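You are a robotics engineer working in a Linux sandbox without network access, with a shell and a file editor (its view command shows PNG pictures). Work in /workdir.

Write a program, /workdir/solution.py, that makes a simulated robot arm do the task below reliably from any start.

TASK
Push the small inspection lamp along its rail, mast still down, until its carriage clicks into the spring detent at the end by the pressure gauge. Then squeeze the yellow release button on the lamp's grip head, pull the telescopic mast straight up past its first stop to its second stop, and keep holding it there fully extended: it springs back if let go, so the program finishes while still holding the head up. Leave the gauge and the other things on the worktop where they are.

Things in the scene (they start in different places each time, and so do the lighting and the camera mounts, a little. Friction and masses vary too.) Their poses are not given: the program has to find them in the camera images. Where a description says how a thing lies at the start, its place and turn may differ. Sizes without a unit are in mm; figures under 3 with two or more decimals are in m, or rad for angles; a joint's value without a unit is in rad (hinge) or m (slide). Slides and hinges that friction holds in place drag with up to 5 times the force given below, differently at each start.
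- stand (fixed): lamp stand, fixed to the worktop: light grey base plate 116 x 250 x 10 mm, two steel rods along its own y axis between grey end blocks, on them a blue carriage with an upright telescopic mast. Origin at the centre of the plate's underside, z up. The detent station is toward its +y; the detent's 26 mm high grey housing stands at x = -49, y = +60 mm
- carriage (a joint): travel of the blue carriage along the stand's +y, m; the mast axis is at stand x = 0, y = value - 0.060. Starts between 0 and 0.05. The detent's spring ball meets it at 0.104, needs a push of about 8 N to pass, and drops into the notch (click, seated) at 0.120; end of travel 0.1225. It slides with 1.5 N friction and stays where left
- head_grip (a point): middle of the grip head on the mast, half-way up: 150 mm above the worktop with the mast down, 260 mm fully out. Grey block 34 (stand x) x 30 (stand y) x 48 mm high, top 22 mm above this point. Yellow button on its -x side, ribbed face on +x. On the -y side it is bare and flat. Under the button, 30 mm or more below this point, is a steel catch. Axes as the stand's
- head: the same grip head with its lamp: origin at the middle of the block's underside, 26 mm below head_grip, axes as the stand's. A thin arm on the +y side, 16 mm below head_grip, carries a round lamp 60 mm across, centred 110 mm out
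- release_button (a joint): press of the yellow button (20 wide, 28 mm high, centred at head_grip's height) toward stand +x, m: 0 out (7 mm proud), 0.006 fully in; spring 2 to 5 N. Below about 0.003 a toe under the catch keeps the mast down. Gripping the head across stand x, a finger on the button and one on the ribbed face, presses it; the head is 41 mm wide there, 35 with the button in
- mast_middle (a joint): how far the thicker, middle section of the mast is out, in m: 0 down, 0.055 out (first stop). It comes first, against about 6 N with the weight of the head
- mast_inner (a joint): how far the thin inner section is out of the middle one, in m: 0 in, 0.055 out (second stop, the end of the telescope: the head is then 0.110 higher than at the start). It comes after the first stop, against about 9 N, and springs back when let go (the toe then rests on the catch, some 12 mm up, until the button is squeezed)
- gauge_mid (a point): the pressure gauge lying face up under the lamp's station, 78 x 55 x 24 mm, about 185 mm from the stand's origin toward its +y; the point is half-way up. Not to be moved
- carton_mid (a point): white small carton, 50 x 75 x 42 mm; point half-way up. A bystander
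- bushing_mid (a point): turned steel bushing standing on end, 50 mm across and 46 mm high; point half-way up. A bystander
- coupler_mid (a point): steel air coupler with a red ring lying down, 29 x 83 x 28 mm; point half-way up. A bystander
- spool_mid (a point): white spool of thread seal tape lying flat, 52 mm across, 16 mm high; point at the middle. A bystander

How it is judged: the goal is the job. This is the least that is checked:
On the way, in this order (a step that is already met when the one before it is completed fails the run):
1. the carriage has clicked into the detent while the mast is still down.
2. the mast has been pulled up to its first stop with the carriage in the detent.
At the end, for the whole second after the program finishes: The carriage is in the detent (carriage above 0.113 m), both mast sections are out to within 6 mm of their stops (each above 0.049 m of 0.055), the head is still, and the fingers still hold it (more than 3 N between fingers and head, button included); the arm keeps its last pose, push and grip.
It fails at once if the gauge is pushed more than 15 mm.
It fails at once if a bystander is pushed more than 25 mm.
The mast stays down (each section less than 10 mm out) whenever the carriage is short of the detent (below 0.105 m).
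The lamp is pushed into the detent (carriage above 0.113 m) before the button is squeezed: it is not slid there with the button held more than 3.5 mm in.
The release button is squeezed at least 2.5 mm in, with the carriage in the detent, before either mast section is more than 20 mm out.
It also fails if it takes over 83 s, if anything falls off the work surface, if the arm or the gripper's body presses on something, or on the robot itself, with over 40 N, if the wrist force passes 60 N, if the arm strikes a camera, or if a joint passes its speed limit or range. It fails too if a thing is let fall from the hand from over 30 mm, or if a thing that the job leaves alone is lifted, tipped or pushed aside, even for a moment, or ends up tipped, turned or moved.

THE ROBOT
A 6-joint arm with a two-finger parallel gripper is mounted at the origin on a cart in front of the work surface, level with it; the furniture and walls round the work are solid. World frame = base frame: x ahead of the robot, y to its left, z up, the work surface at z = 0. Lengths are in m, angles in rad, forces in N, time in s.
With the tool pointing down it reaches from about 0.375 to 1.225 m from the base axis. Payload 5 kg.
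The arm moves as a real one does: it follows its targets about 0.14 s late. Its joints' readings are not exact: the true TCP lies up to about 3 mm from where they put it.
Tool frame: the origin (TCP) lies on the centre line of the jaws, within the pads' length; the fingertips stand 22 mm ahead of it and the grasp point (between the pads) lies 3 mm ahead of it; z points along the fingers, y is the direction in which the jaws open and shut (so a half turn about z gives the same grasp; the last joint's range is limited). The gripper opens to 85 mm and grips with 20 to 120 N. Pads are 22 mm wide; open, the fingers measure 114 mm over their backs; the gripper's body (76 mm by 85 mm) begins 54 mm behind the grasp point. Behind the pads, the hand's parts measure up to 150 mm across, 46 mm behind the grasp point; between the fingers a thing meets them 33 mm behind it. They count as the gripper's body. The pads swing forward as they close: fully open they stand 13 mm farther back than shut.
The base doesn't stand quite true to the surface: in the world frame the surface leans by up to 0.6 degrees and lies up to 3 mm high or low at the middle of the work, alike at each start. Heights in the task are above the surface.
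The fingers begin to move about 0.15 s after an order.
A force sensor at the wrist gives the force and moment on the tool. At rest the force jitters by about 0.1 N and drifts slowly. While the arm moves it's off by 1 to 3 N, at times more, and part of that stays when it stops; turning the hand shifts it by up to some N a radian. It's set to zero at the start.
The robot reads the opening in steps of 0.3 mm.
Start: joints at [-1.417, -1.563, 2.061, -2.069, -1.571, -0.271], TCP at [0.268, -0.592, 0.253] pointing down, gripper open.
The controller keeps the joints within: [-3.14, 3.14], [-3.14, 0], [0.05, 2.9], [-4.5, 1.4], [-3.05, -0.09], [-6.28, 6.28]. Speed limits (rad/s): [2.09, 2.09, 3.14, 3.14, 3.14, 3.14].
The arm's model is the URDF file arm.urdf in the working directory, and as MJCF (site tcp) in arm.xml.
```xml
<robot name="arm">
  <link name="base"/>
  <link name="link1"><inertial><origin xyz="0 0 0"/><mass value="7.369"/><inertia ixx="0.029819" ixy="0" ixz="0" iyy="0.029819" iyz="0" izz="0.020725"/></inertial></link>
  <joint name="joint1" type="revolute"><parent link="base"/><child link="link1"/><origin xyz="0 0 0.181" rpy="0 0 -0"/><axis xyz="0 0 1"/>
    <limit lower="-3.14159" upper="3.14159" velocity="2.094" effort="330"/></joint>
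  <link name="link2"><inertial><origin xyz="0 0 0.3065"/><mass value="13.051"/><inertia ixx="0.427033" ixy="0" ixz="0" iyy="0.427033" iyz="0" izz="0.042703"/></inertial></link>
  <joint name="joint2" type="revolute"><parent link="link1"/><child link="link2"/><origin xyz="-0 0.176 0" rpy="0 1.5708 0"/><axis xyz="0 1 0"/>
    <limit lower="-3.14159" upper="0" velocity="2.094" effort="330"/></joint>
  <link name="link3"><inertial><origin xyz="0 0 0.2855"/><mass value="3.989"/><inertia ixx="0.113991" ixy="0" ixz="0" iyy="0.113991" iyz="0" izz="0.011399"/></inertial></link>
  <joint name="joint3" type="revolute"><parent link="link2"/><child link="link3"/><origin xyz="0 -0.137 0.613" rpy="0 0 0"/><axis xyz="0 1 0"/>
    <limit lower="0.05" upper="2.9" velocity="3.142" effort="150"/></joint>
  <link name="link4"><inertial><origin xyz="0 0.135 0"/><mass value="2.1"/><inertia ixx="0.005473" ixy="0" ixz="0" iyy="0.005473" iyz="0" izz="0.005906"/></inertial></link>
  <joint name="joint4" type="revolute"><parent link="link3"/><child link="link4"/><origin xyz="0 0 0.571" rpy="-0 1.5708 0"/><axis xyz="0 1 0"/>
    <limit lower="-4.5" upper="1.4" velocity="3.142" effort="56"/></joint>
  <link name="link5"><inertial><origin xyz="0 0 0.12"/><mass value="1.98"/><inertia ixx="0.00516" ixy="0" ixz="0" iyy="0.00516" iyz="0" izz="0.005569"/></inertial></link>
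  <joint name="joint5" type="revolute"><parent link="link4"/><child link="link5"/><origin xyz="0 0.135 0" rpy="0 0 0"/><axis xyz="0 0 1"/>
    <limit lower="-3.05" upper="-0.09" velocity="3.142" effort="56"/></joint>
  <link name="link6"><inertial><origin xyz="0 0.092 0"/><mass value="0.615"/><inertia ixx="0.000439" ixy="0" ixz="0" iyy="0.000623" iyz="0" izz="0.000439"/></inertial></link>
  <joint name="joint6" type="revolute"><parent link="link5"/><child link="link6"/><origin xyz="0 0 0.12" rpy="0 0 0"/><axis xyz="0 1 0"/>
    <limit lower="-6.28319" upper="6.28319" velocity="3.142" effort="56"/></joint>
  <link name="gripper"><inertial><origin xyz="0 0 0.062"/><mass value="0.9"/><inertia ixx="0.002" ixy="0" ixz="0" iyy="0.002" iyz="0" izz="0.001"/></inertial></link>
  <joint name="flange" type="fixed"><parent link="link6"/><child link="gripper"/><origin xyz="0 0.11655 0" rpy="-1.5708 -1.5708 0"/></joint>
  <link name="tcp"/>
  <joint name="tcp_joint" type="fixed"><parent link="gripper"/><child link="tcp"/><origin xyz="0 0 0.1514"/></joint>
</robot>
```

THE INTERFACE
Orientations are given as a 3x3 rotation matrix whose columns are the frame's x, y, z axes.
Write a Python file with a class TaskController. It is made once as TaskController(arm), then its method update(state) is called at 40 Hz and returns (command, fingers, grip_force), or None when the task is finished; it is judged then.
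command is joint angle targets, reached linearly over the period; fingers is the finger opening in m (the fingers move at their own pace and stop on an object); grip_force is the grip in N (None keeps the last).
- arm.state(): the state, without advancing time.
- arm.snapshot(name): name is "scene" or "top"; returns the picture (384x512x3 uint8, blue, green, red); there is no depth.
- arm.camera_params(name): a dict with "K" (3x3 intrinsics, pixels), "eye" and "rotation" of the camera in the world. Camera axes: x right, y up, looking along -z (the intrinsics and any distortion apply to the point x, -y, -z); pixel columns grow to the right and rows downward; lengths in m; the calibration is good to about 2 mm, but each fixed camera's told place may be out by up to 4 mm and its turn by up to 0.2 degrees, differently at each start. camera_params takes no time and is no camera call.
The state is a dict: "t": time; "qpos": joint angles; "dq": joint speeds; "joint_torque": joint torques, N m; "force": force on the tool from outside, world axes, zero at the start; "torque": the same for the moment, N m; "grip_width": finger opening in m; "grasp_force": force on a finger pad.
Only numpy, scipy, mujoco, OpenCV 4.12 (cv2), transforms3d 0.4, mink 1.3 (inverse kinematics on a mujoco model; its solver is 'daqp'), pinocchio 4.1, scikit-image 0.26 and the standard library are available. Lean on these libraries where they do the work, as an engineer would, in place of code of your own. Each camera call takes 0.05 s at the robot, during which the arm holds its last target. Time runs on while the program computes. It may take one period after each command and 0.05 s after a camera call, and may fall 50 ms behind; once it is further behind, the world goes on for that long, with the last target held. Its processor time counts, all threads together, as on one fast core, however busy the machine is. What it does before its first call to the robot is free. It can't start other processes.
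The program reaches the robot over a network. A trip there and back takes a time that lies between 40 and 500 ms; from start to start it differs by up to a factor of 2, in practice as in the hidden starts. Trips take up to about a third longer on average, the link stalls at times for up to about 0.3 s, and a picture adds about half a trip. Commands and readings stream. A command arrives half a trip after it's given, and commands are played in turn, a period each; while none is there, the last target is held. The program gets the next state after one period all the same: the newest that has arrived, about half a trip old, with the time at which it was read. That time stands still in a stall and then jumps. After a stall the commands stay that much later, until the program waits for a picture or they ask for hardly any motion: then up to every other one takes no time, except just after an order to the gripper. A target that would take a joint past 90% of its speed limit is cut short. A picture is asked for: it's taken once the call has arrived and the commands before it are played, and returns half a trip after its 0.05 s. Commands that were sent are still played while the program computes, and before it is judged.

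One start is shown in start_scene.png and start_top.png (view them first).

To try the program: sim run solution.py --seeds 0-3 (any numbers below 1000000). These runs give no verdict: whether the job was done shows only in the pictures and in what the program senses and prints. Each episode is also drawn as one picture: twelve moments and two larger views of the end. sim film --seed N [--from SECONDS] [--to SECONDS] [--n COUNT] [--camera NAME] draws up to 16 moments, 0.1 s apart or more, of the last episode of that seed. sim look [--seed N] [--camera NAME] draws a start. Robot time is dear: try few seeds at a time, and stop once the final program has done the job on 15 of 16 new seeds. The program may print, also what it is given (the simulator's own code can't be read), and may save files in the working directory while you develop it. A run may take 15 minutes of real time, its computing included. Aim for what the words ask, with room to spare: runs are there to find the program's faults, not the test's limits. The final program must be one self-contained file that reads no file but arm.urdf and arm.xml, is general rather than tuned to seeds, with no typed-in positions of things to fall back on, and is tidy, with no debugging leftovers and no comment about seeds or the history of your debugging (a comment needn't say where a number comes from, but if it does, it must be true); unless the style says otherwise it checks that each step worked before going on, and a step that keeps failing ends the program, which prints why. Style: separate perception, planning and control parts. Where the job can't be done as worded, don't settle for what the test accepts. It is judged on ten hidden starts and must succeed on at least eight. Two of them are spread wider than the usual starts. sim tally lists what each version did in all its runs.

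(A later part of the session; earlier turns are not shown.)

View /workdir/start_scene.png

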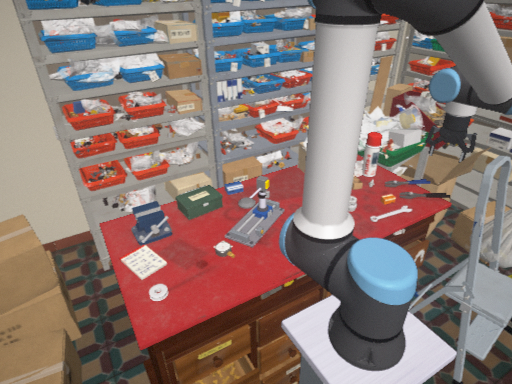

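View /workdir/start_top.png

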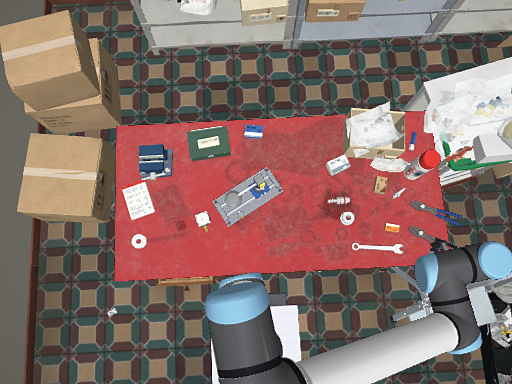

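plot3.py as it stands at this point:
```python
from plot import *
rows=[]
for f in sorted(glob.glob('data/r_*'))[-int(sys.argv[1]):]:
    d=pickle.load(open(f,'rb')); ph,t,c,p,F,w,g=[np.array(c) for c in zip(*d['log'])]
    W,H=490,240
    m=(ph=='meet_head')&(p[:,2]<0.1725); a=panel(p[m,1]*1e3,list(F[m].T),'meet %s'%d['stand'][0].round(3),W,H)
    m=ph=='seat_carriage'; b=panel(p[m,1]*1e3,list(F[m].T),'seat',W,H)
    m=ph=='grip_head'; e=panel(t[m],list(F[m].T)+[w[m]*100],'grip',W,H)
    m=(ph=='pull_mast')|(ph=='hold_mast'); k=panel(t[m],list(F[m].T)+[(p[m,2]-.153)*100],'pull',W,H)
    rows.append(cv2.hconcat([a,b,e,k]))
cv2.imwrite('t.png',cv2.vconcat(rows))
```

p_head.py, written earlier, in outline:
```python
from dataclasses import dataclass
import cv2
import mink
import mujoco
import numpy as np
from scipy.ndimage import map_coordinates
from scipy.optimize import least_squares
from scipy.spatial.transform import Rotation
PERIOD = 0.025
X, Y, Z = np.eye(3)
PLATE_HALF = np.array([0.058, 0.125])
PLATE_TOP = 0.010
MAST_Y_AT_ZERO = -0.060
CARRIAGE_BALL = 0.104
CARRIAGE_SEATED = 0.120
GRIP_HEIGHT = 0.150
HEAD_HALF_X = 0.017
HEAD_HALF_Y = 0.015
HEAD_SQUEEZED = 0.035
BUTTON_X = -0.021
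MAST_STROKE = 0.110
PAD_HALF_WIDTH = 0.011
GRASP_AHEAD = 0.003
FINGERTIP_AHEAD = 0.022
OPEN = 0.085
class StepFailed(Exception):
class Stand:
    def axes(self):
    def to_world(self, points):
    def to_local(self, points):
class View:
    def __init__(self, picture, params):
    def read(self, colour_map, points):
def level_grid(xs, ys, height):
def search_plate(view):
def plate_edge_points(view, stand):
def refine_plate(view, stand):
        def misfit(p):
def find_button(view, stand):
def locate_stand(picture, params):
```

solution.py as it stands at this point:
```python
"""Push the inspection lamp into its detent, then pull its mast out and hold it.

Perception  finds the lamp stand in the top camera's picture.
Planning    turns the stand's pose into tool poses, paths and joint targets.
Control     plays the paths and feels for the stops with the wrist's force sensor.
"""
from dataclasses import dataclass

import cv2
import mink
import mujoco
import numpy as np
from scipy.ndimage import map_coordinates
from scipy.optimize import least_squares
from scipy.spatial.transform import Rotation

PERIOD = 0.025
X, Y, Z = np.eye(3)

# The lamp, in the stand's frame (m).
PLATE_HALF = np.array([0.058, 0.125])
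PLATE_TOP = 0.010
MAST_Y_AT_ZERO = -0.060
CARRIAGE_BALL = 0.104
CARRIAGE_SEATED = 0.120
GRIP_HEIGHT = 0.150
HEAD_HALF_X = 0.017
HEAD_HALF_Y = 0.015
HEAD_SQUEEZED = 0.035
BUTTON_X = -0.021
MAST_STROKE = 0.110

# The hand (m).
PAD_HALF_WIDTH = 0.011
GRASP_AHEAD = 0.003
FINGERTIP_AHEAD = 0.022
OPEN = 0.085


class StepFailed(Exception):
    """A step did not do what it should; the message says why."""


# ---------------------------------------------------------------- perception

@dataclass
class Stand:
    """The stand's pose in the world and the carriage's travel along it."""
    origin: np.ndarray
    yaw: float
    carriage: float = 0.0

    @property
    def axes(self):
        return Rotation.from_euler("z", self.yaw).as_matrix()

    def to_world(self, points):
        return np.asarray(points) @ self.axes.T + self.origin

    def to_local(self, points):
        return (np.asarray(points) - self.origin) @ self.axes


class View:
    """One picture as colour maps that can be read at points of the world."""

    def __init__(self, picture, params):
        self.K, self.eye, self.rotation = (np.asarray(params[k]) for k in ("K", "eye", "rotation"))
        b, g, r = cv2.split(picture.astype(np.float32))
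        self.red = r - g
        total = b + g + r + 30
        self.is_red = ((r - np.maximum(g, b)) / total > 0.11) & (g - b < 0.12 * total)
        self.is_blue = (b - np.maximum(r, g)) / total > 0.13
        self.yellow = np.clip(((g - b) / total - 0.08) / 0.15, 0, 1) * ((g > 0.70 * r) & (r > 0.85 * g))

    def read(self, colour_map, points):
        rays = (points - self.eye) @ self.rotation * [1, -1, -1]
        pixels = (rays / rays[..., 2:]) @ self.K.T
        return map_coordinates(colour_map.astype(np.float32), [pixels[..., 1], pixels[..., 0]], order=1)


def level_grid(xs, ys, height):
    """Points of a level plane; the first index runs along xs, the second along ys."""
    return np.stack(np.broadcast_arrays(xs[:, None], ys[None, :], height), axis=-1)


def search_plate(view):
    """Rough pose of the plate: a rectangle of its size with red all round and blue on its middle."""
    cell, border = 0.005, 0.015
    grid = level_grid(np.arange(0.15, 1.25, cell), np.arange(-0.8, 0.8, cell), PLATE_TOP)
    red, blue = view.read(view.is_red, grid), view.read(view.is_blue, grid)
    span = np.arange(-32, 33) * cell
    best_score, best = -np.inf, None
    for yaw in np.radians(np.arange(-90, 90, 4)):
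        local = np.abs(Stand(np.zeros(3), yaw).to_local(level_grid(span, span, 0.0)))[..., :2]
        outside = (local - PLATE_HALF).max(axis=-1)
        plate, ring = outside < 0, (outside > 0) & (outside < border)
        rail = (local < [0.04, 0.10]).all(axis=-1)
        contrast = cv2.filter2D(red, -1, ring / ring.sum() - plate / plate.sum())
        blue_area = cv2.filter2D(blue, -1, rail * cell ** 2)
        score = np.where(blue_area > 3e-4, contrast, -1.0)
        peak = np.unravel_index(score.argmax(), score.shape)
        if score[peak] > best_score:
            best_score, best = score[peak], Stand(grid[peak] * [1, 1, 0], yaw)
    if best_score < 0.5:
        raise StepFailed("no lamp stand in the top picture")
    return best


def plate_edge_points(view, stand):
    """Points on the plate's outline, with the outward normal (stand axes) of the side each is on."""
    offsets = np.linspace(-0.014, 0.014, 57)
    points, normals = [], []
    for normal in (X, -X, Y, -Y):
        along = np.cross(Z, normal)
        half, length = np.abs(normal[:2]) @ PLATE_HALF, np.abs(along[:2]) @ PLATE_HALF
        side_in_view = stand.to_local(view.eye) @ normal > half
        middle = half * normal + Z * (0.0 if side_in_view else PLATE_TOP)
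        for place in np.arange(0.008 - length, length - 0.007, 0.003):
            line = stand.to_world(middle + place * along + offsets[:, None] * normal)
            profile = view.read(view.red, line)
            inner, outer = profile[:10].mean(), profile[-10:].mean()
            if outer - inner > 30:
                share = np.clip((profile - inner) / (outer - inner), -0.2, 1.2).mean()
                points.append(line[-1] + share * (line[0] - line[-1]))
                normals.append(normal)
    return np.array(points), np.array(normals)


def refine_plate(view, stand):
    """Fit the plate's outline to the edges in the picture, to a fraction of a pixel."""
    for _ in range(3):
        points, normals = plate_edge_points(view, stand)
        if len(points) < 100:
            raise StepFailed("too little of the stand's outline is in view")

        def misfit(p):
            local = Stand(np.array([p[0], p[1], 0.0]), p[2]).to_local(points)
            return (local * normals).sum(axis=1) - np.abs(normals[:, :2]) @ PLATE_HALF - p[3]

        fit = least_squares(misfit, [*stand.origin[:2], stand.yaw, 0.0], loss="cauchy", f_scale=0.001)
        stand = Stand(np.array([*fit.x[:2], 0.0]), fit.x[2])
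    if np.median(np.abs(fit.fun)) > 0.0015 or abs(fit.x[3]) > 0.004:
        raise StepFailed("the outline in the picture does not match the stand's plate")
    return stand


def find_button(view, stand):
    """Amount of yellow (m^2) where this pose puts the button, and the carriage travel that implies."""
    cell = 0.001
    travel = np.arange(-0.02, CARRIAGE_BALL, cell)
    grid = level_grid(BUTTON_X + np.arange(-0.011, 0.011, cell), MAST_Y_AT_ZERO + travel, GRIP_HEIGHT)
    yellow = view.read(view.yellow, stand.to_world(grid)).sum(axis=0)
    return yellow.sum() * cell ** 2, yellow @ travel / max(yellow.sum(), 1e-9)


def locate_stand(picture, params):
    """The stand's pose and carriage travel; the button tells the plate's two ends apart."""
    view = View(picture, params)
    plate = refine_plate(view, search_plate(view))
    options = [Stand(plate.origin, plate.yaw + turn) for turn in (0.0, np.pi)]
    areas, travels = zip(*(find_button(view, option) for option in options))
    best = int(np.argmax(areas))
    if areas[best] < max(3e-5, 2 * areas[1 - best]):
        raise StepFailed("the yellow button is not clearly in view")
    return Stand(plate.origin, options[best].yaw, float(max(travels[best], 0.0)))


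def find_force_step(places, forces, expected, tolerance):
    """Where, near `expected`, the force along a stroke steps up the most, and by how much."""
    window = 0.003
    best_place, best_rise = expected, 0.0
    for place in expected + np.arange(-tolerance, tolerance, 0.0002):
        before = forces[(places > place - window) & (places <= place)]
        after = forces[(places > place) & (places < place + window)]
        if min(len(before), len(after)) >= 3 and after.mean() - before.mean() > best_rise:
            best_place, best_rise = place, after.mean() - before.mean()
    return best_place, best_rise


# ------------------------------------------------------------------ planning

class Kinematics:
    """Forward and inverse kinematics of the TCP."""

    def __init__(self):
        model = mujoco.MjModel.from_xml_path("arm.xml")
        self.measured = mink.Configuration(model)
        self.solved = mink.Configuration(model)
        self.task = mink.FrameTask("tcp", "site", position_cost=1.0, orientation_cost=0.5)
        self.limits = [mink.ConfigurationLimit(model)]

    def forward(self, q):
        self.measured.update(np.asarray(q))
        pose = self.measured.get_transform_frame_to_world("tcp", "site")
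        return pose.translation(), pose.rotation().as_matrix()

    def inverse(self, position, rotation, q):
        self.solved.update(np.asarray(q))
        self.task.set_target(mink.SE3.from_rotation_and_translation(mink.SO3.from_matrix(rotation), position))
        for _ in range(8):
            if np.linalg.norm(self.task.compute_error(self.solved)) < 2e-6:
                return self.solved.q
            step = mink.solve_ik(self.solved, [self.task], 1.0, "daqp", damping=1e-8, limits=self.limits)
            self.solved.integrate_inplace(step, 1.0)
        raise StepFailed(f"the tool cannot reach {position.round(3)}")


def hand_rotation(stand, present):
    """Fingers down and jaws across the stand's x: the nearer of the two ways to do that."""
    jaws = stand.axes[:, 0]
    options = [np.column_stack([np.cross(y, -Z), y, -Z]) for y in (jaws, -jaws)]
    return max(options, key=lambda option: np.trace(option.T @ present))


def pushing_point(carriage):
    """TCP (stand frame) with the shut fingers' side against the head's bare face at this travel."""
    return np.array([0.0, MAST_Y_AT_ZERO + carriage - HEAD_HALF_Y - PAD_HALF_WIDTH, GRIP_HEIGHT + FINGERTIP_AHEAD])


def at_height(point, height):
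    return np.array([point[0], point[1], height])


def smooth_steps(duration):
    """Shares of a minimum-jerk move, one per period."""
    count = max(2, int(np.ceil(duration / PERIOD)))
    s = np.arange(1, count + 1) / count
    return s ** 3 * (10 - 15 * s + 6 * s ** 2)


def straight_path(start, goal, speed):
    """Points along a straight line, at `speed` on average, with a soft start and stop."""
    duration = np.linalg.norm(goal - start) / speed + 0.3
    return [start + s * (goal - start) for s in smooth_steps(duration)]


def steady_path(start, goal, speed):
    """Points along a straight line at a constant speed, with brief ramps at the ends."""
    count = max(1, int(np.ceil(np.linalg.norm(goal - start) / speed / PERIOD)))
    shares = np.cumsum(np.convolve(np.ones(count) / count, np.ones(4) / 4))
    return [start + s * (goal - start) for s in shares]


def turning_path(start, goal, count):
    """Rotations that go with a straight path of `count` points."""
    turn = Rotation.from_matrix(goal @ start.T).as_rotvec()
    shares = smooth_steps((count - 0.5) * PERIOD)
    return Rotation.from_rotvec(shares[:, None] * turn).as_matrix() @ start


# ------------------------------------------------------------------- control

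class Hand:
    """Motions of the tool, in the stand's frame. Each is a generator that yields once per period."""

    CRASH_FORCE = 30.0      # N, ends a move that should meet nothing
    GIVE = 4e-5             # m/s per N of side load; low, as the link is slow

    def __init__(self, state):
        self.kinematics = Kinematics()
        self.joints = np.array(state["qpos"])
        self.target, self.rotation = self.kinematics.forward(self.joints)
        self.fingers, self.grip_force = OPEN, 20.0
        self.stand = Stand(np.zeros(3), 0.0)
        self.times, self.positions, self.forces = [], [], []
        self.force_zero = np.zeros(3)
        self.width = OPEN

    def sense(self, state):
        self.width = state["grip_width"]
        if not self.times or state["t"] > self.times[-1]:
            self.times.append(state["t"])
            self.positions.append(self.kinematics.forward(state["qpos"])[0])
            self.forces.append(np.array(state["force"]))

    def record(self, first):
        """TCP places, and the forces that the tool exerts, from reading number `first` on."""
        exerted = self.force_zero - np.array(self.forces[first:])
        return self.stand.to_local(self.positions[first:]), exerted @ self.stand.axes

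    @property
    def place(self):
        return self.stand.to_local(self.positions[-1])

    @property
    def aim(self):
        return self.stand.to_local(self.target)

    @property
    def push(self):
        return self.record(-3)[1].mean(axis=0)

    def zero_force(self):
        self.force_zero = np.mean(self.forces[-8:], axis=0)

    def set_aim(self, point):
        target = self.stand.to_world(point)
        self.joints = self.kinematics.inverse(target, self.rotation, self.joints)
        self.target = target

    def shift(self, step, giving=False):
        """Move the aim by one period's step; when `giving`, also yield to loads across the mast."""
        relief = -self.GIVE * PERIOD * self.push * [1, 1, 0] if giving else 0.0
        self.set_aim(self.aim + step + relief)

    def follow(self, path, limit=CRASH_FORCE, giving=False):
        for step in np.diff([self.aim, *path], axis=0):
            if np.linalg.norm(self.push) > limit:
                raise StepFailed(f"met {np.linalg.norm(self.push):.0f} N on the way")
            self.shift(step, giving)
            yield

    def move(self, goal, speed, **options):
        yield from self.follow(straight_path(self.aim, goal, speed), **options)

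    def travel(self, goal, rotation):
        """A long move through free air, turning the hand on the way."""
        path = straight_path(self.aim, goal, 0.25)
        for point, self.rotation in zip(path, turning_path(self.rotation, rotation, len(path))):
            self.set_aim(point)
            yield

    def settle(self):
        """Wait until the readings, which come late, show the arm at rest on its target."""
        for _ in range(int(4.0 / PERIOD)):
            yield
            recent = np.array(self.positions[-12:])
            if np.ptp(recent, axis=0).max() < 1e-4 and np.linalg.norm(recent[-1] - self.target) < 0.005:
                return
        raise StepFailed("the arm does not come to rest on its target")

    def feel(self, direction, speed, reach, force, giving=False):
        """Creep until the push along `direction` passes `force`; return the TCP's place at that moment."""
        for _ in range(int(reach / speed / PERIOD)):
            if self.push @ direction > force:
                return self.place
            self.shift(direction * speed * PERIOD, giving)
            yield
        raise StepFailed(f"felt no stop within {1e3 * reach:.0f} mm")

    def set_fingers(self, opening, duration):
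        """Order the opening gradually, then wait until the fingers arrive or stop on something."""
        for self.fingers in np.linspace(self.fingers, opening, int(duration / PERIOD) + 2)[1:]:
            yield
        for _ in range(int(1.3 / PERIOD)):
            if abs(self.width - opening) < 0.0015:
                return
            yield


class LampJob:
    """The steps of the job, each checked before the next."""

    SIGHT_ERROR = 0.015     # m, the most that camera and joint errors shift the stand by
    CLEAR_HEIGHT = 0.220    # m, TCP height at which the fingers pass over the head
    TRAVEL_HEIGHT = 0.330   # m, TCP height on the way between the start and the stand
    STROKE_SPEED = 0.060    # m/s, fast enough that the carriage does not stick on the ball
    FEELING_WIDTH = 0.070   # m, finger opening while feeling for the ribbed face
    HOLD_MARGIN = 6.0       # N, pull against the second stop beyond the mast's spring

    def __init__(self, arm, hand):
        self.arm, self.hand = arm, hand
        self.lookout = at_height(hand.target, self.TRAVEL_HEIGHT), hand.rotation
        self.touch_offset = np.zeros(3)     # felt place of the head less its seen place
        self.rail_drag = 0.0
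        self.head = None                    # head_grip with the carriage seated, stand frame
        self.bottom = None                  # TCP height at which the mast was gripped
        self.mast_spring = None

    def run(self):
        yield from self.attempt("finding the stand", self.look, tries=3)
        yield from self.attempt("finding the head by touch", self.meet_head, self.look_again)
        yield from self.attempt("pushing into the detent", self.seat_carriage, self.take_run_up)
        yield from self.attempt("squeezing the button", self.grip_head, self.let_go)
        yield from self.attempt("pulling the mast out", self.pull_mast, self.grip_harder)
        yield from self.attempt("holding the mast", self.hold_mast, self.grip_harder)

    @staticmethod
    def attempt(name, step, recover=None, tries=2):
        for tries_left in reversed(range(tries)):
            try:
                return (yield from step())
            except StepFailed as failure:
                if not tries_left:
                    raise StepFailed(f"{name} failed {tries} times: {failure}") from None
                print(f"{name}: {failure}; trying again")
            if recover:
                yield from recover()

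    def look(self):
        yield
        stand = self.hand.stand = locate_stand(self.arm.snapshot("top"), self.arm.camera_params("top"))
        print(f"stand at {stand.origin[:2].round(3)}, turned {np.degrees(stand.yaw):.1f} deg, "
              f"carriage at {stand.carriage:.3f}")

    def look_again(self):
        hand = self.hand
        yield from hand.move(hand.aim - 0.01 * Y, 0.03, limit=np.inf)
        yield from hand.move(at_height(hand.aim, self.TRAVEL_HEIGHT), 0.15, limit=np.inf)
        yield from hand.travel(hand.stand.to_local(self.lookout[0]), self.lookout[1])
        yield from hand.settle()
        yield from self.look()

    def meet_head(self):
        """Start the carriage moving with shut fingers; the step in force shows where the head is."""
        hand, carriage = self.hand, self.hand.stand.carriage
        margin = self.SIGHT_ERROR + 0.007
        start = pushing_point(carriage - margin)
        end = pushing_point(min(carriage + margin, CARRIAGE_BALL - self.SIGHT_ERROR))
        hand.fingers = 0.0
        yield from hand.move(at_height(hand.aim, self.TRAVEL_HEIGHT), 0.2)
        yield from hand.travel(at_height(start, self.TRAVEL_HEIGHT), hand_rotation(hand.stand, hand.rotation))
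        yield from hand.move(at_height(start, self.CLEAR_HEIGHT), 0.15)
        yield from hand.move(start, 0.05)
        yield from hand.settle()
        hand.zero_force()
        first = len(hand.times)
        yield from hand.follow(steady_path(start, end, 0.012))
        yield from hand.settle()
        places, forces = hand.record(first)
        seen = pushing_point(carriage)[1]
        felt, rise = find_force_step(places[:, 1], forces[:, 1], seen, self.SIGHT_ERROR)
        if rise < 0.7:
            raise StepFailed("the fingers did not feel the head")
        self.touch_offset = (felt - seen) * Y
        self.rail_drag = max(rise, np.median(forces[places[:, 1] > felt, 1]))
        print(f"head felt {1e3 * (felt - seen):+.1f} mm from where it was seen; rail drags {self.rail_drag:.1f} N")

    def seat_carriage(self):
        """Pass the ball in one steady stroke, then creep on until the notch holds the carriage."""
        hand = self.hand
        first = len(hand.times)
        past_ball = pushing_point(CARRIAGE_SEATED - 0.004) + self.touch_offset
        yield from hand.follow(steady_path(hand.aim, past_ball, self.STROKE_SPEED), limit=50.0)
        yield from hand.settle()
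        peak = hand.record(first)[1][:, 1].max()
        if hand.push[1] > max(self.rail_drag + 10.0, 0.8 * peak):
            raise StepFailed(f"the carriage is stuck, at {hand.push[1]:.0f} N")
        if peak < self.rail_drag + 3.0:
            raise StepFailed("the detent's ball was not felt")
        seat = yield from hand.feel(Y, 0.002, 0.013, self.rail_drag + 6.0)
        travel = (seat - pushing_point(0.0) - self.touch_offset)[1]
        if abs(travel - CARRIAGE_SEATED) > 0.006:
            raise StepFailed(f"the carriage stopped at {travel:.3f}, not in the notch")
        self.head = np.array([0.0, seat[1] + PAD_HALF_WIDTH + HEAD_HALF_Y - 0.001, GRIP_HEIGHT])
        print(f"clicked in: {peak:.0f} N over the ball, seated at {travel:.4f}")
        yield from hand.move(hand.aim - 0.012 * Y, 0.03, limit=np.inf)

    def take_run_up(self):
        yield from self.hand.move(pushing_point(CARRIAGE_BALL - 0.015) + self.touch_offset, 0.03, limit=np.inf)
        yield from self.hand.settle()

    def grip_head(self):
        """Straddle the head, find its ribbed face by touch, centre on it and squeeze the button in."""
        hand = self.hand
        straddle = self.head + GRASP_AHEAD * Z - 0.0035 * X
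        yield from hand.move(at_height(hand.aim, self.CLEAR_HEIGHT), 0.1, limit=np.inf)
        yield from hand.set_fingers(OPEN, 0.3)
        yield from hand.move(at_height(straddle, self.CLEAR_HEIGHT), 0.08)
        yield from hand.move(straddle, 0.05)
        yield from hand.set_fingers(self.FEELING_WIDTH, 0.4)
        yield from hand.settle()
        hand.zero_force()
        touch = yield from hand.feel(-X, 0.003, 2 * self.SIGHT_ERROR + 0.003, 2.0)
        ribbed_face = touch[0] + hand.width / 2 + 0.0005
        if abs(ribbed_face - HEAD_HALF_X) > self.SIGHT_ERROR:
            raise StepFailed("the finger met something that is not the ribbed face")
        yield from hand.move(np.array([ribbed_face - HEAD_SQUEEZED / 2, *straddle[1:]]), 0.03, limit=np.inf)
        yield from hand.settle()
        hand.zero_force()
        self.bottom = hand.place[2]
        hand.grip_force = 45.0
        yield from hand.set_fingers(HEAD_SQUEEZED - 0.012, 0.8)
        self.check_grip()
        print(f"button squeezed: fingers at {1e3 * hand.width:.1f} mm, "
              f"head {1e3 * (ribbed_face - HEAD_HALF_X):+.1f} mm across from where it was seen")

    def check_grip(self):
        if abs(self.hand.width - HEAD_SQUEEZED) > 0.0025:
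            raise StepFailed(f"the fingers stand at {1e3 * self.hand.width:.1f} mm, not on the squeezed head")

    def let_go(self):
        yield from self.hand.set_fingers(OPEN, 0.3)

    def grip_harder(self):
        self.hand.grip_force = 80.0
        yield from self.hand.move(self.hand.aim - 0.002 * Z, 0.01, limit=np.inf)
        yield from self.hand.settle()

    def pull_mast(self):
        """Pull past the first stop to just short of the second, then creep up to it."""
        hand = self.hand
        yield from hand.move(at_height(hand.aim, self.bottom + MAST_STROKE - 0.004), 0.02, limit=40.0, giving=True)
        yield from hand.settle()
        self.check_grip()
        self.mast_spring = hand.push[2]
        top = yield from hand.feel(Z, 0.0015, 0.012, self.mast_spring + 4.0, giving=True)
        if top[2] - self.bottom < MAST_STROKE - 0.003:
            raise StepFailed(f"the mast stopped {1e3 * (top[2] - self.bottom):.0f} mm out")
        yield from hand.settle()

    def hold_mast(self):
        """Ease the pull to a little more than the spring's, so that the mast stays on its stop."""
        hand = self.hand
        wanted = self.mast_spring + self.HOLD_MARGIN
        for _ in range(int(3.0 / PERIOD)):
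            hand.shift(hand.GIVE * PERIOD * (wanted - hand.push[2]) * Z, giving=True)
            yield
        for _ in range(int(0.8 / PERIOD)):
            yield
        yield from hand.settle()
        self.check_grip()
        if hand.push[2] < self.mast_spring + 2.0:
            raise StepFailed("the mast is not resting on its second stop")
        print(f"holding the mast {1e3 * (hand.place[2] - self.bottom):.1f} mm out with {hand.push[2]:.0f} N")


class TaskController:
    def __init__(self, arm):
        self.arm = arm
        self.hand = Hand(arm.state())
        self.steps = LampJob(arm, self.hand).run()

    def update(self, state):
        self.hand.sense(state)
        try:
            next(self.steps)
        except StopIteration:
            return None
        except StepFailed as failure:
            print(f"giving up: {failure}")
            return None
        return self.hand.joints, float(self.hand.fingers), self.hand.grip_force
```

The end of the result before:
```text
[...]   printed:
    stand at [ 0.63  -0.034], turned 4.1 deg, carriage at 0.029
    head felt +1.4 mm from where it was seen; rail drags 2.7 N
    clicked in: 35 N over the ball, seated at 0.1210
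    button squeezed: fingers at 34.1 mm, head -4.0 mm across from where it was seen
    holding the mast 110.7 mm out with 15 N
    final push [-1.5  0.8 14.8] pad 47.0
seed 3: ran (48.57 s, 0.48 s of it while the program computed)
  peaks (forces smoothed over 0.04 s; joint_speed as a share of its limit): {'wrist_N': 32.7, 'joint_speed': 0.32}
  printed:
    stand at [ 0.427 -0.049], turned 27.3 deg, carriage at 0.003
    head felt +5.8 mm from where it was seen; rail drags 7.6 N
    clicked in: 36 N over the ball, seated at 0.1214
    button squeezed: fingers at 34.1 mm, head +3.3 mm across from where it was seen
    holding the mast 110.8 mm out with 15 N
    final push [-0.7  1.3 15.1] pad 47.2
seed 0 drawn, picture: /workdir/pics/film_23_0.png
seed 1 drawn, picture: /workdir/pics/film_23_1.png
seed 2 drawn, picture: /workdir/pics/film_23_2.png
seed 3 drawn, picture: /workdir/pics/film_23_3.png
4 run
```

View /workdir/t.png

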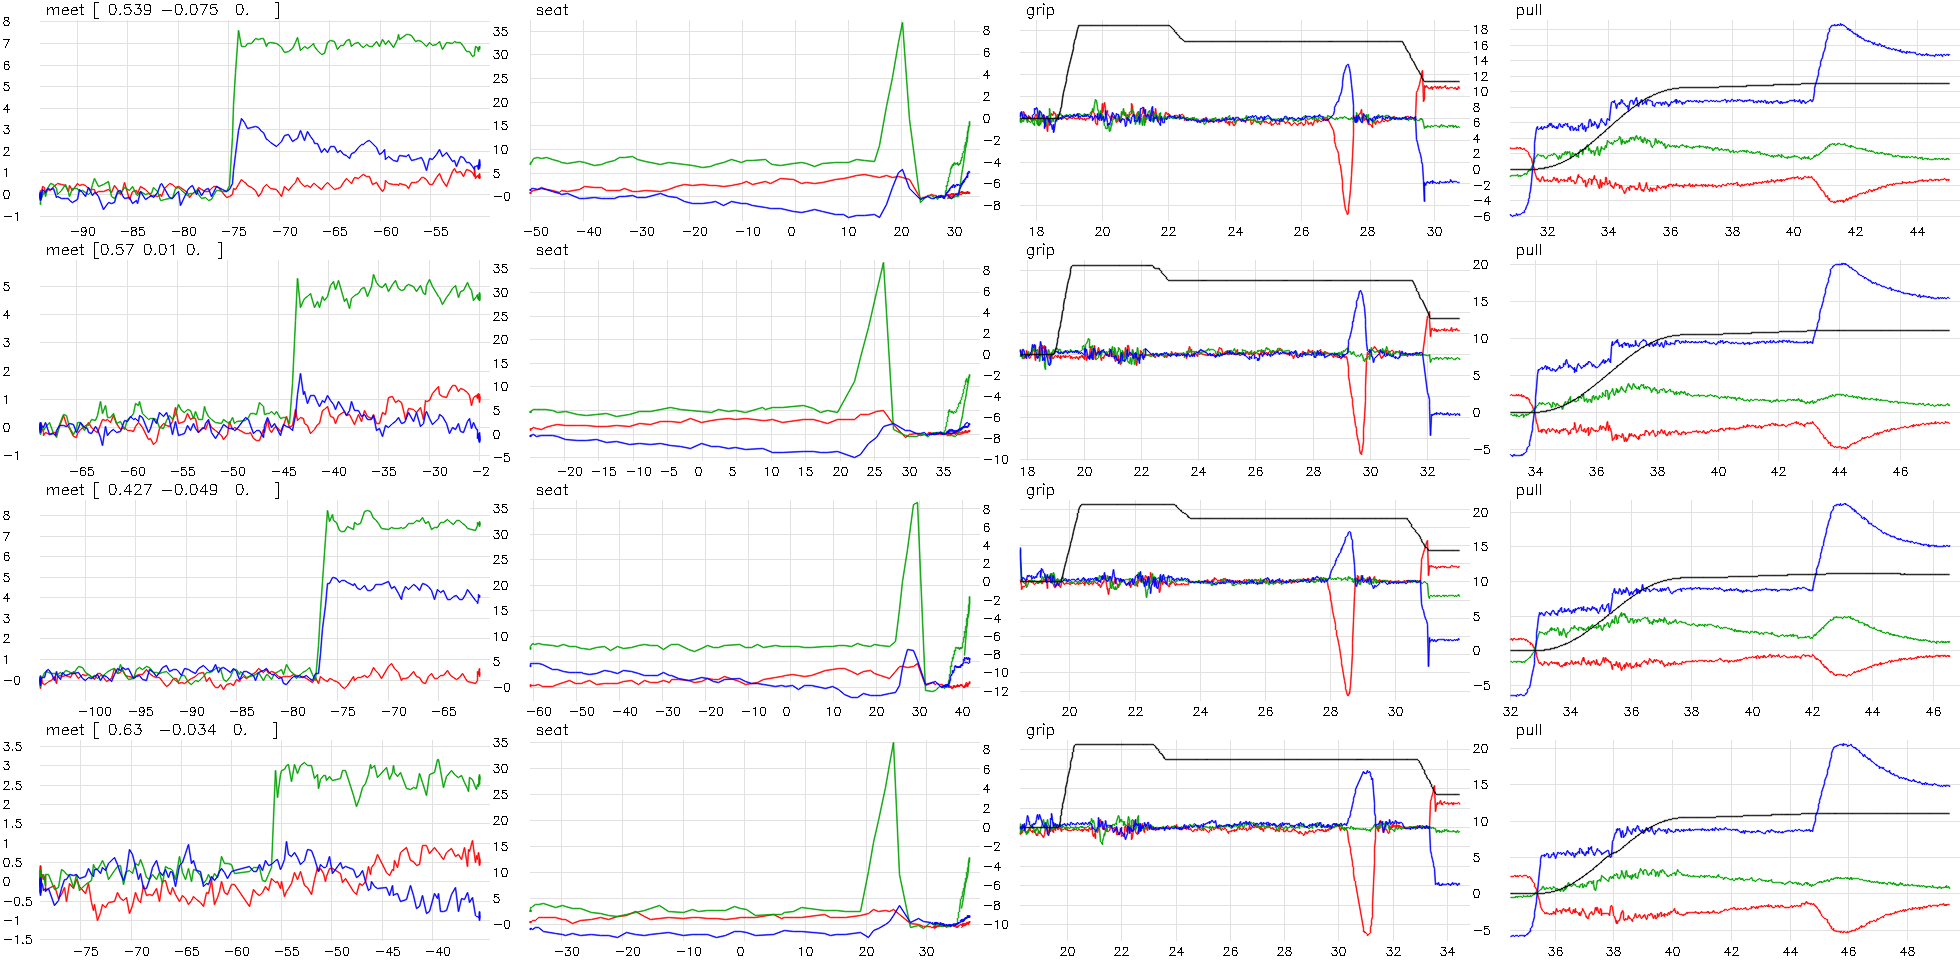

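```bash
cd /workdir; python - <<'E'
s=open('p_ctl.py').read()
s=s.replace("STROKE_SPEED = 0.060    # m/s, fast enough that the carriage does not stick on the ball","STROKE_SPEED = 0.030    # m/s; at a creep the carriage tends to stick on the ball")
s=s.replace("""0.003, 2.0)
        ribbed_face = touch[0] + hand.width / 2 + 0.0005
        if abs(ribbed_face - HEAD_HALF_X) > self.SIGHT_ERROR:
            raise StepFailed("the finger met something that is not the ribbed face")
""","""0.003, 3.0)
        yield from hand.settle()
        ribbed_face = touch[0] + hand.width / 2 + self.FINGER_FLEX
        if -hand.push[0] < 3.5 or abs(ribbed_face - HEAD_HALF_X) > self.SIGHT_ERROR:
            raise StepFailed("the finger did not find the ribbed face")
""")
s=s.replace("    HOLD_MARGIN","    FINGER_FLEX = 0.0007    # m, how far the hand has given by the time a touch is felt\n    HOLD_MARGIN",1)
s=s.replace("HEAD_HALF_Y - 0.001, GRIP","HEAD_HALF_Y - self.FINGER_FLEX, GRIP")
open('p_ctl.py','w').write(s)
E
cat p_head.py p_plan.py p_ctl.py > solution.py; cat solution.py p_dbg.py > dbg.py; sim run dbg.py --seeds 4-7; python plot3.py 4
cat > endv.py <<'E'
import pickle,glob,sys
from p_head import *
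T=[]
for f in sorted(glob.glob('data/r_*'))[-int(sys.argv[1]):]:
    d=pickle.load(open(f,'rb')); S=Stand(*d['stand']); P=d['p']
    def px(l):
        r=(S.to_world(l)-P['eye'])@P['rotation']*[1,-1,-1]; return (P['K']@(r/r[2]))[:2]
    c=px([0,.05,.15]).astype(int)-[45,60]; k=5
    im=cv2.resize(d['img'][c[1]:c[1]+120,c[0]:c[0]+90],None,fx=k,fy=k,interpolation=cv2.INTER_CUBIC)
    for l in ([0,.17,.244],[-.03,.06,.03]): cv2.drawMarker(im,tuple(((px(l)-c+.5)*k).astype(int).tolist()),(0,255,0),0,10)
    T.append(im)
cv2.imwrite('s.png',cv2.vconcat([cv2.hconcat(T[i:i+4]) for i in range(0,len(T),4)]))
E
python endv.py 8
```

View /workdir/t.png

View /workdir/s.png

```text
seed 4: ran (51.19 s, 0.46 s of it while the program computed)
  peaks (forces smoothed over 0.04 s; joint_speed as a share of its limit): {'wrist_N': 27.65, 'joint_speed': 0.38}
  printed:
    stand at [0.524 0.059], turned -6.3 deg, carriage at 0.029
    head felt -0.8 mm from where it was seen; rail drags 5.2 N
    clicked in: 29 N over the ball, seated at 0.1207
    button squeezed: fingers at 34.1 mm, head +3.5 mm across from where it was seen
    holding the mast 110.7 mm out with 15 N
    final push [-1.3  0.4 15.1] pad 47.1
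seed 5: ran (53.57 s, 0.46 s of it while the program computed)
  peaks (forces smoothed over 0.04 s; joint_speed as a share of its limit): {'wrist_N': 27.69, 'joint_speed': 0.42}
  printed:
    stand at [ 0.606 -0.126], turned -20.0 deg, carriage at 0.002
    head felt +2.2 mm from where it was seen; rail drags 5.6 N
    clicked in: 27 N over the ball, seated at 0.1222
    button squeezed: fingers at 34.1 mm, head +0.5 mm across from where it was seen
    holding the mast 110.7 mm out with 15 N
    final push [-1.4  0.5 15.1] pad 47.1
seed 6: ran (49.83 s, 0.45 s of it while the program computed)
  peaks (forces smoothed over 0.04 s; joint_speed as a share of its limit): {'wrist_N': 27.04, 'joint_speed': 0.33}
  printed:
    stand at [ 0.512 -0.091], turned 10.5 deg, carriage at 0.048
    head felt +3.4 mm from where it was seen; rail drags 6.4 N
    clicked in: 29 N over the ball, seated at 0.1213
    button squeezed: fingers at 34.1 mm, head +1.3 mm across from where it was seen
    holding the mast 110.8 mm out with 15 N
    final push [-1.3  1.3 14.8] pad 46.9
seed 7: ran (52.38 s, 0.44 s of it while the program computed)
  peaks (forces smoothed over 0.04 s; joint_speed as a share of its limit): {'wrist_N': 31.48, 'joint_speed': 0.49}
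  printed:
    stand at [ 0.532 -0.05 ], turned -39.6 deg, carriage at 0.015
    head felt +2.2 mm from where it was seen; rail drags 7.4 N
    clicked in: 30 N over the ball, seated at 0.1220
    button squeezed: fingers at 34.1 mm, head +0.4 mm across from where it was seen
    holding the mast 110.8 mm out with 15 N
    final push [-1.6 -0.4 14.8] pad 47.0
seed 4 drawn, picture: /workdir/pics/film_27_4.png
seed 5 drawn, picture: /workdir/pics/film_27_5.png
seed 6 drawn, picture: /workdir/pics/film_27_6.png
seed 7 drawn, picture: /workdir/pics/film_27_7.png
4 run
```

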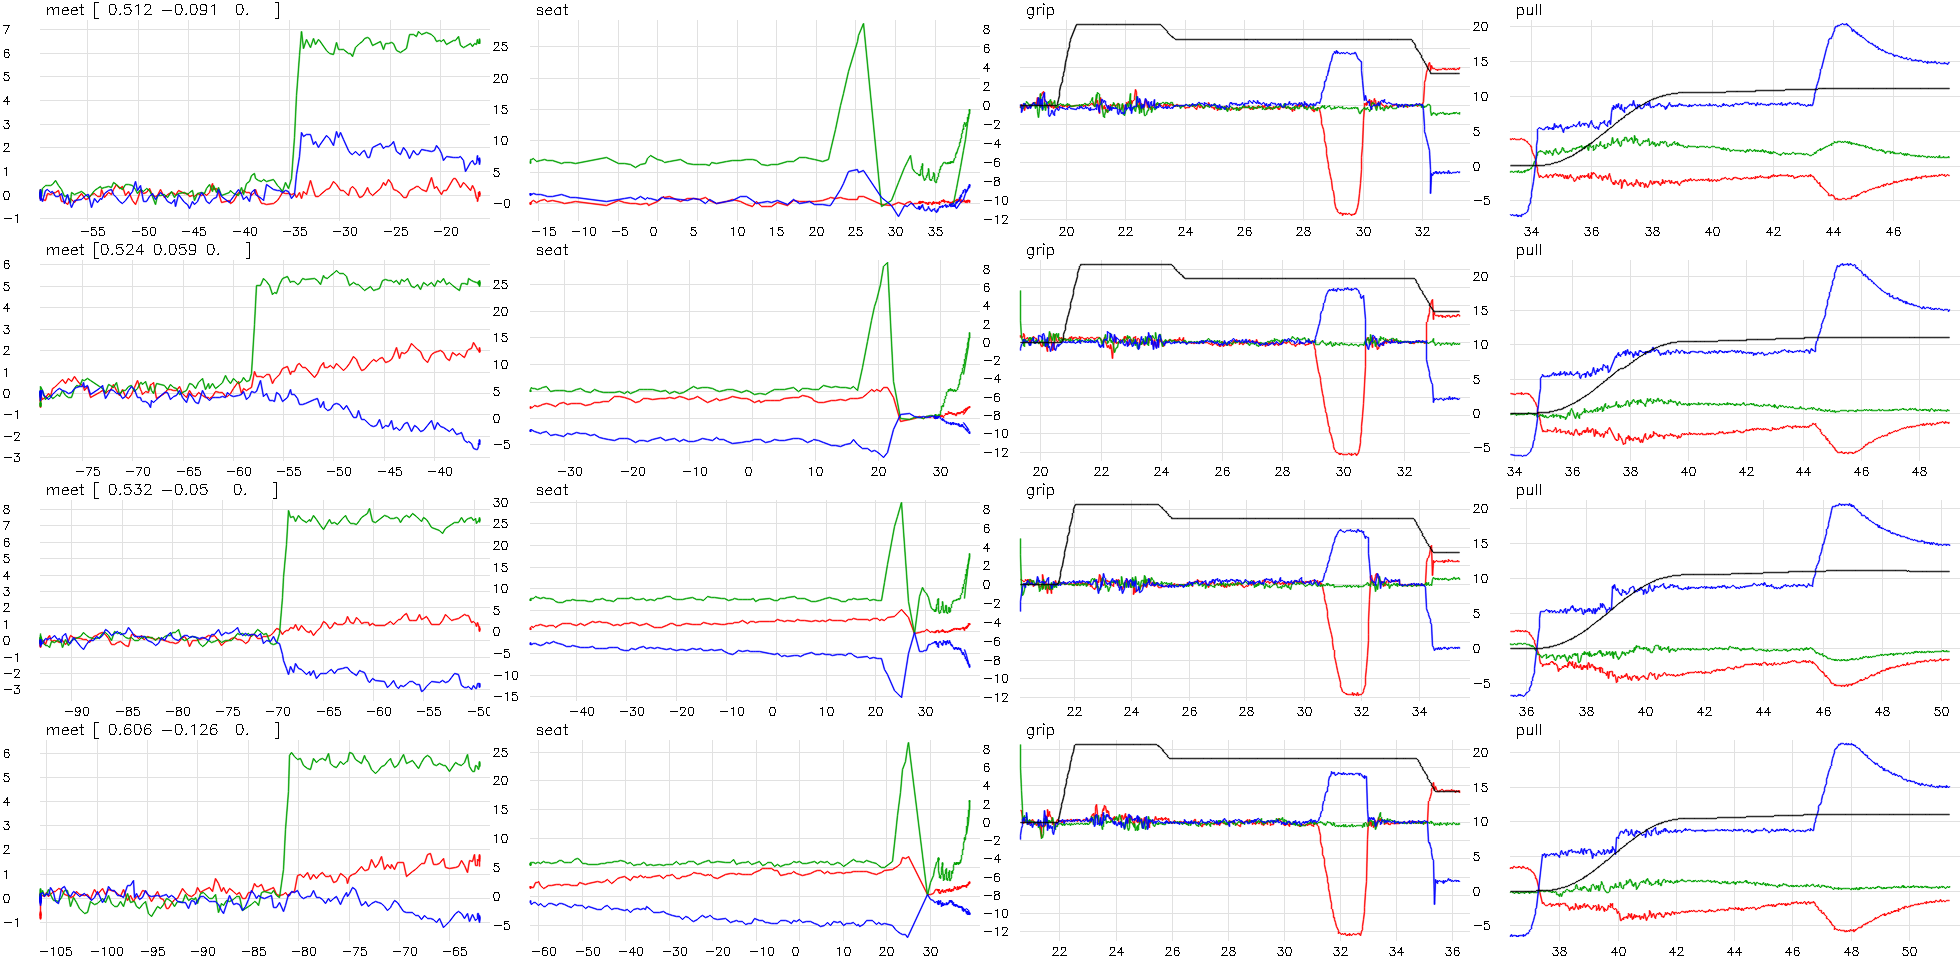

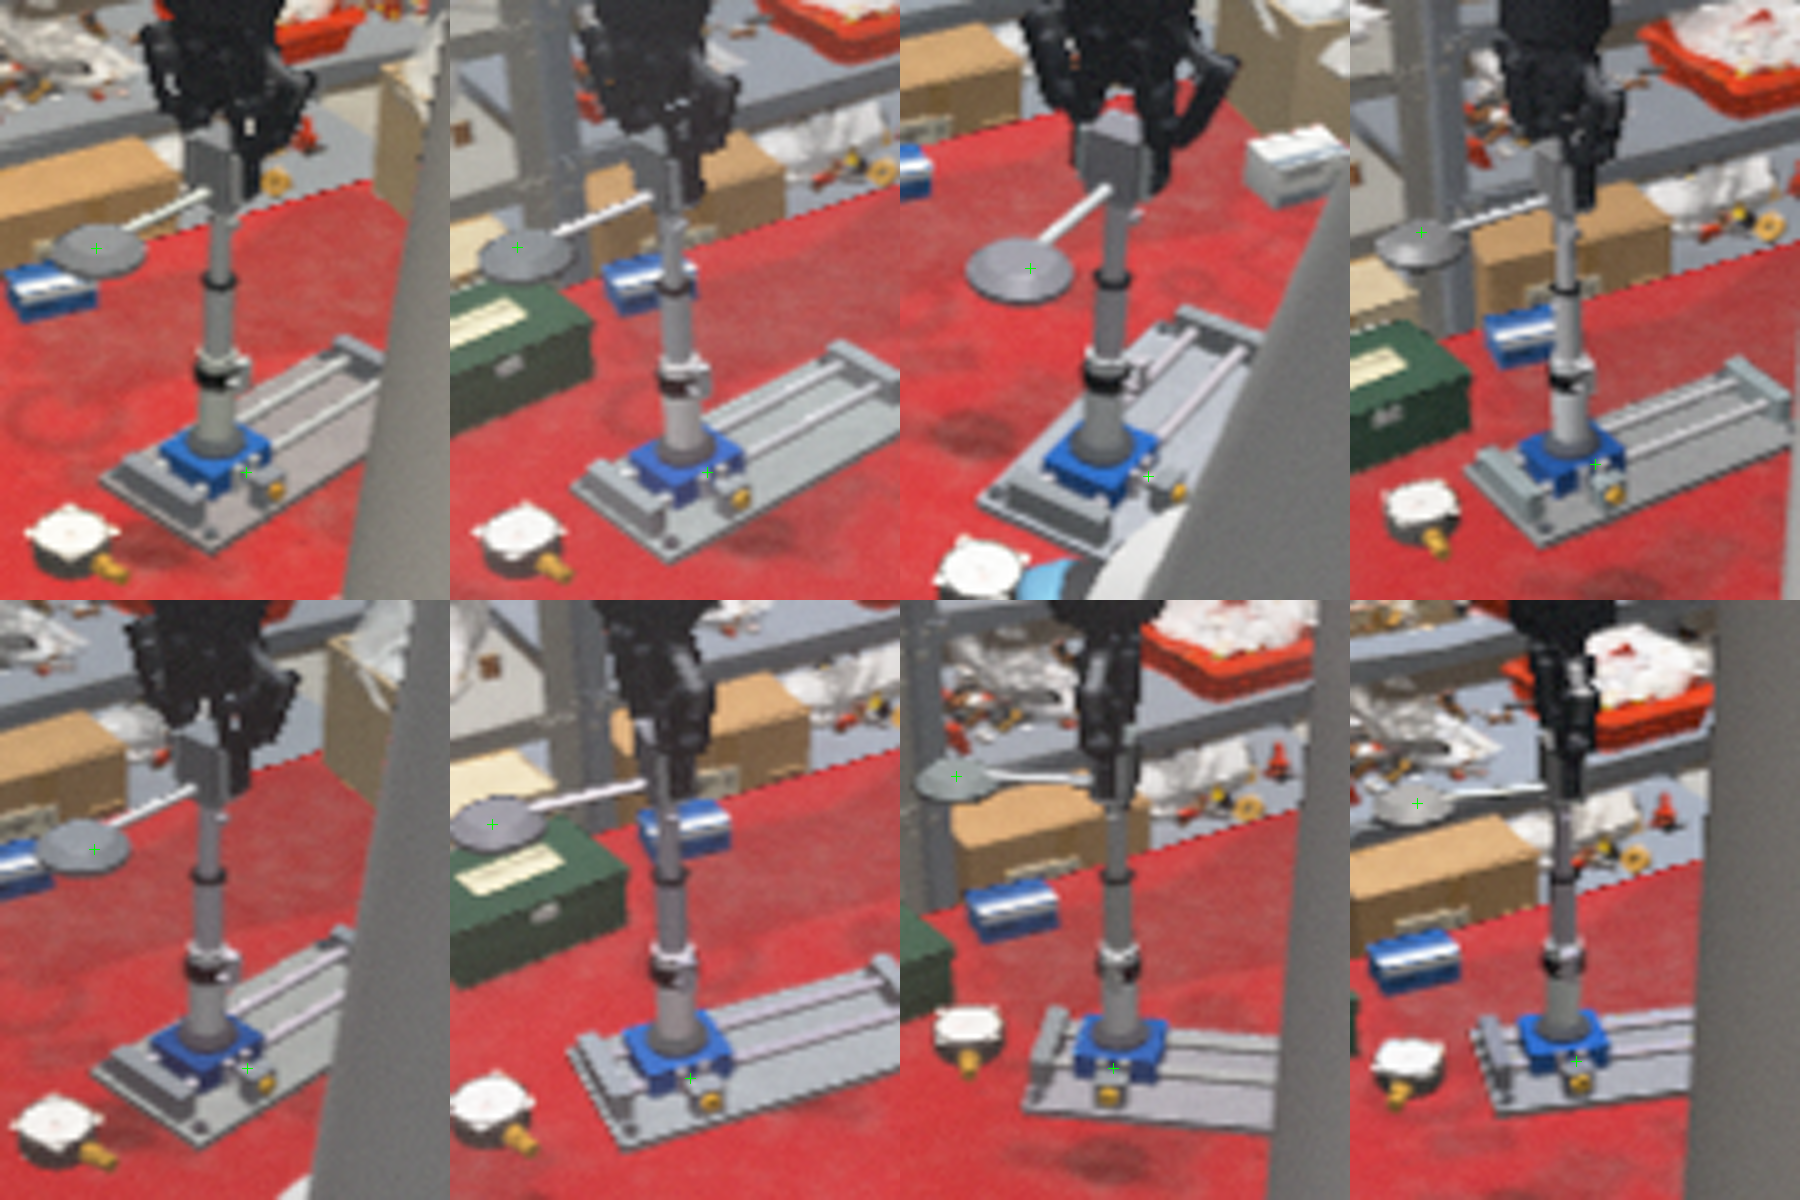

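```bash
cd /workdir; python - <<'E'
s=open('p_ctl.py').read()
s=s.replace("""        yield from self.attempt("holding the mast", self.hold_mast, self.grip_harder)
""","")
s=s.replace("""        yield from hand.settle()

    def hold_mast(self):""","""        yield from hand.settle()
        yield from self.hold_mast(spring)

    def hold_mast(self, spring):""")
s=s.replace("        self.mast_spring = None\n","").replace("self.mast_spring","spring")
s=s.replace("""        self.hand.grip_force = 80.0
        yield from self.hand.move(self.hand.aim - 0.002 * Z, 0.01, limit=np.inf)
        yield from self.hand.settle()
""","""        hand = self.hand
        hand.grip_force = 80.0
        yield from hand.move(at_height(hand.aim, max(self.bottom, hand.place[2] - 0.012)), 0.02, limit=np.inf)
        yield from hand.settle()
""")
s=s.replace("        peak = hand.record(first)[1][:, 1].max()\n","        peak = self.ball_peak = max(self.ball_peak, hand.record(first)[1][:, 1].max())\n")
s=s.replace("        self.rail_drag = 0.0\n","        self.rail_drag = 0.0                # N, to slide the carriage\n        self.ball_peak = 0.0                # N, the most it took to pass the ball\n")
s=s.replace("""        for _ in range(int(0.8 / PERIOD)):
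            yield
""","""        yield from hand.pause(0.8)
""")
s=s.replace("    def settle(self):","""    @staticmethod
    def pause(duration):
        for _ in range(int(duration / PERIOD)):
            yield

    def settle(self):""")
s=s.replace("""    def push(self):
""","""    def push(self):
        \"\"\"The force that the tool exerts now, lightly smoothed.\"\"\"
""").replace("""    def place(self):
""","""    def place(self):
        \"\"\"Where the TCP was last read to be.\"\"\"
""").replace("""    def aim(self):
""","""    def aim(self):
        \"\"\"Where the TCP is commanded to be.\"\"\"
""")
s=s.replace("""        self.arm = arm
        self.hand = Hand""","""        self.hand = Hand""")
s=s.replace("straddle = self.head + GRASP_AHEAD * Z - 0.0035 * X","straddle = self.head + GRASP_AHEAD * Z - BUTTON_PROUD / 2 * X")
open('p_ctl.py','w').write(s)
s=open('p_head.py').read()
s=s.replace("BUTTON_X = -0.021\n","BUTTON_PROUD = 0.007\nBUTTON_X = -HEAD_HALF_X - BUTTON_PROUD / 2\n")
open('p_head.py','w').write(s)
E
cat p_head.py p_plan.py p_ctl.py > solution.py
for pair in "meet_head pull_mast:a" "seat_carriage grip_head:b"; do n=${pair#*:}; cat solution.py > inj_$n.py; cat >> inj_$n.py <<E

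def _once(name):
    f=getattr(LampJob,name); seen=[]
    def g(s):
        yield from f(s)
        if not seen: seen.append(1); raise StepFailed('injected')
    setattr(LampJob,name,g)
for _n in "${pair%:*}".split(): _once(_n)
E
done
sim run inj_a.py --seeds 8 & sim run inj_b.py --seeds 9; wait
cat > ts.py <<'E'
import pickle,glob
from solution import *
rng=np.random.default_rng(0); bad=0; E=[]
for f in sorted(glob.glob('data/g_*')):
    d=pickle.load(open(f,'rb')); P=d['top_p']; S=locate_stand(d['top'],P)
    def px(S,l):
        r=(S.to_world(l)-P['eye'])@P['rotation']*[1,-1,-1]; return ((r/r[:,2:])@P['K'].T)[:,:2].astype(np.float32)
    C=np.array([[-1,-1,0],[1,-1,0],[1,1,0],[-1,1,0.]])*[.061,.128,0]+[0,0,.01]
    m=np.zeros((384,512),np.uint8); cv2.fillConvexPoly(m,px(S,C).round().astype(np.int32),255)
    bg=cv2.inpaint(d['top'],cv2.dilate(m,np.ones((7,7))),3,cv2.INPAINT_TELEA)
    for k in range(8):
        N=Stand(np.array([rng.uniform(.42,.70),rng.uniform(-.25,.18),0]),np.radians(rng.uniform(-60,60)))
        H=cv2.getPerspectiveTransform(px(S,C),px(N,C))
        im=np.where(cv2.warpPerspective(m,H,(512,384))[...,None]>127,cv2.warpPerspective(d['top'],H,(512,384)),bg)
        im=np.clip(im*rng.uniform(.6,1.25)*rng.uniform(.9,1.1,3),0,255).astype(np.uint8)
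        try:
            v=View(im,P); R=refine_plate(v,search_plate(v)); E.append([np.linalg.norm(R.origin-N.origin)*1e3,abs(np.degrees(R.yaw-N.yaw))])
            if E[-1][0]>2 or E[-1][1]>1: print('off',N,E[-1])
        except StepFailed as e: print(N,e)
print(len(E),np.max(E,0),np.mean(E,0))
E
python ts.py
```

```text
seed 9: ran (74.79 s, 0.47 s of it while the program computed)
  peaks (forces smoothed over 0.04 s; joint_speed as a share of its limit): {'wrist_N': 24.06, 'joint_speed': 0.34}
  printed:
    stand at [ 0.544 -0.054], turned 12.5 deg, carriage at 0.035
    head felt +2.6 mm from where it was seen; rail drags 3.2 N
    clicked in: 26 N over the ball, seated at 0.1215
    pushing into the detent: injected; trying again
    clicked in: 26 N over the ball, seated at 0.1218
    button squeezed: fingers at 34.1 mm, head -3.9 mm across from where it was seen
    squeezing the button: injected; trying again
    button squeezed: fingers at 34.1 mm, head -4.0 mm across from where it was seen
    holding the mast 110.7 mm out with 15 N
seed 9 drawn, picture: /workdir/pics/film_29_9.png
1 run
seed 8: ran (80.97 s, 0.91 s of it while the program computed)
  peaks (forces smoothed over 0.04 s; joint_speed as a share of its limit): {'wrist_N': 37.77, 'joint_speed': 0.38}
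  printed:
    stand at [0.5   0.006], turned 20.8 deg, carriage at 0.042
    head felt +5.2 mm from where it was seen; rail drags 7.3 N
    finding the head by touch: injected; trying again
    stand at [0.5   0.006], turned 20.8 deg, carriage at 0.058
    head felt +4.6 mm from where it was seen; rail drags 7.5 N
    clicked in: 39 N over the ball, seated at 0.1216
    button squeezed: fingers at 34.1 mm, head +2.2 mm across from where it was seen
    holding the mast 110.7 mm out with 15 N
    pulling the mast out: injected; trying again
    holding the mast 110.9 mm out with 15 N
seed 8 drawn, picture: /workdir/pics/film_28_8.png
1 run
96 [1.65375887 0.55203471] [0.68615965 0.15260724]
```

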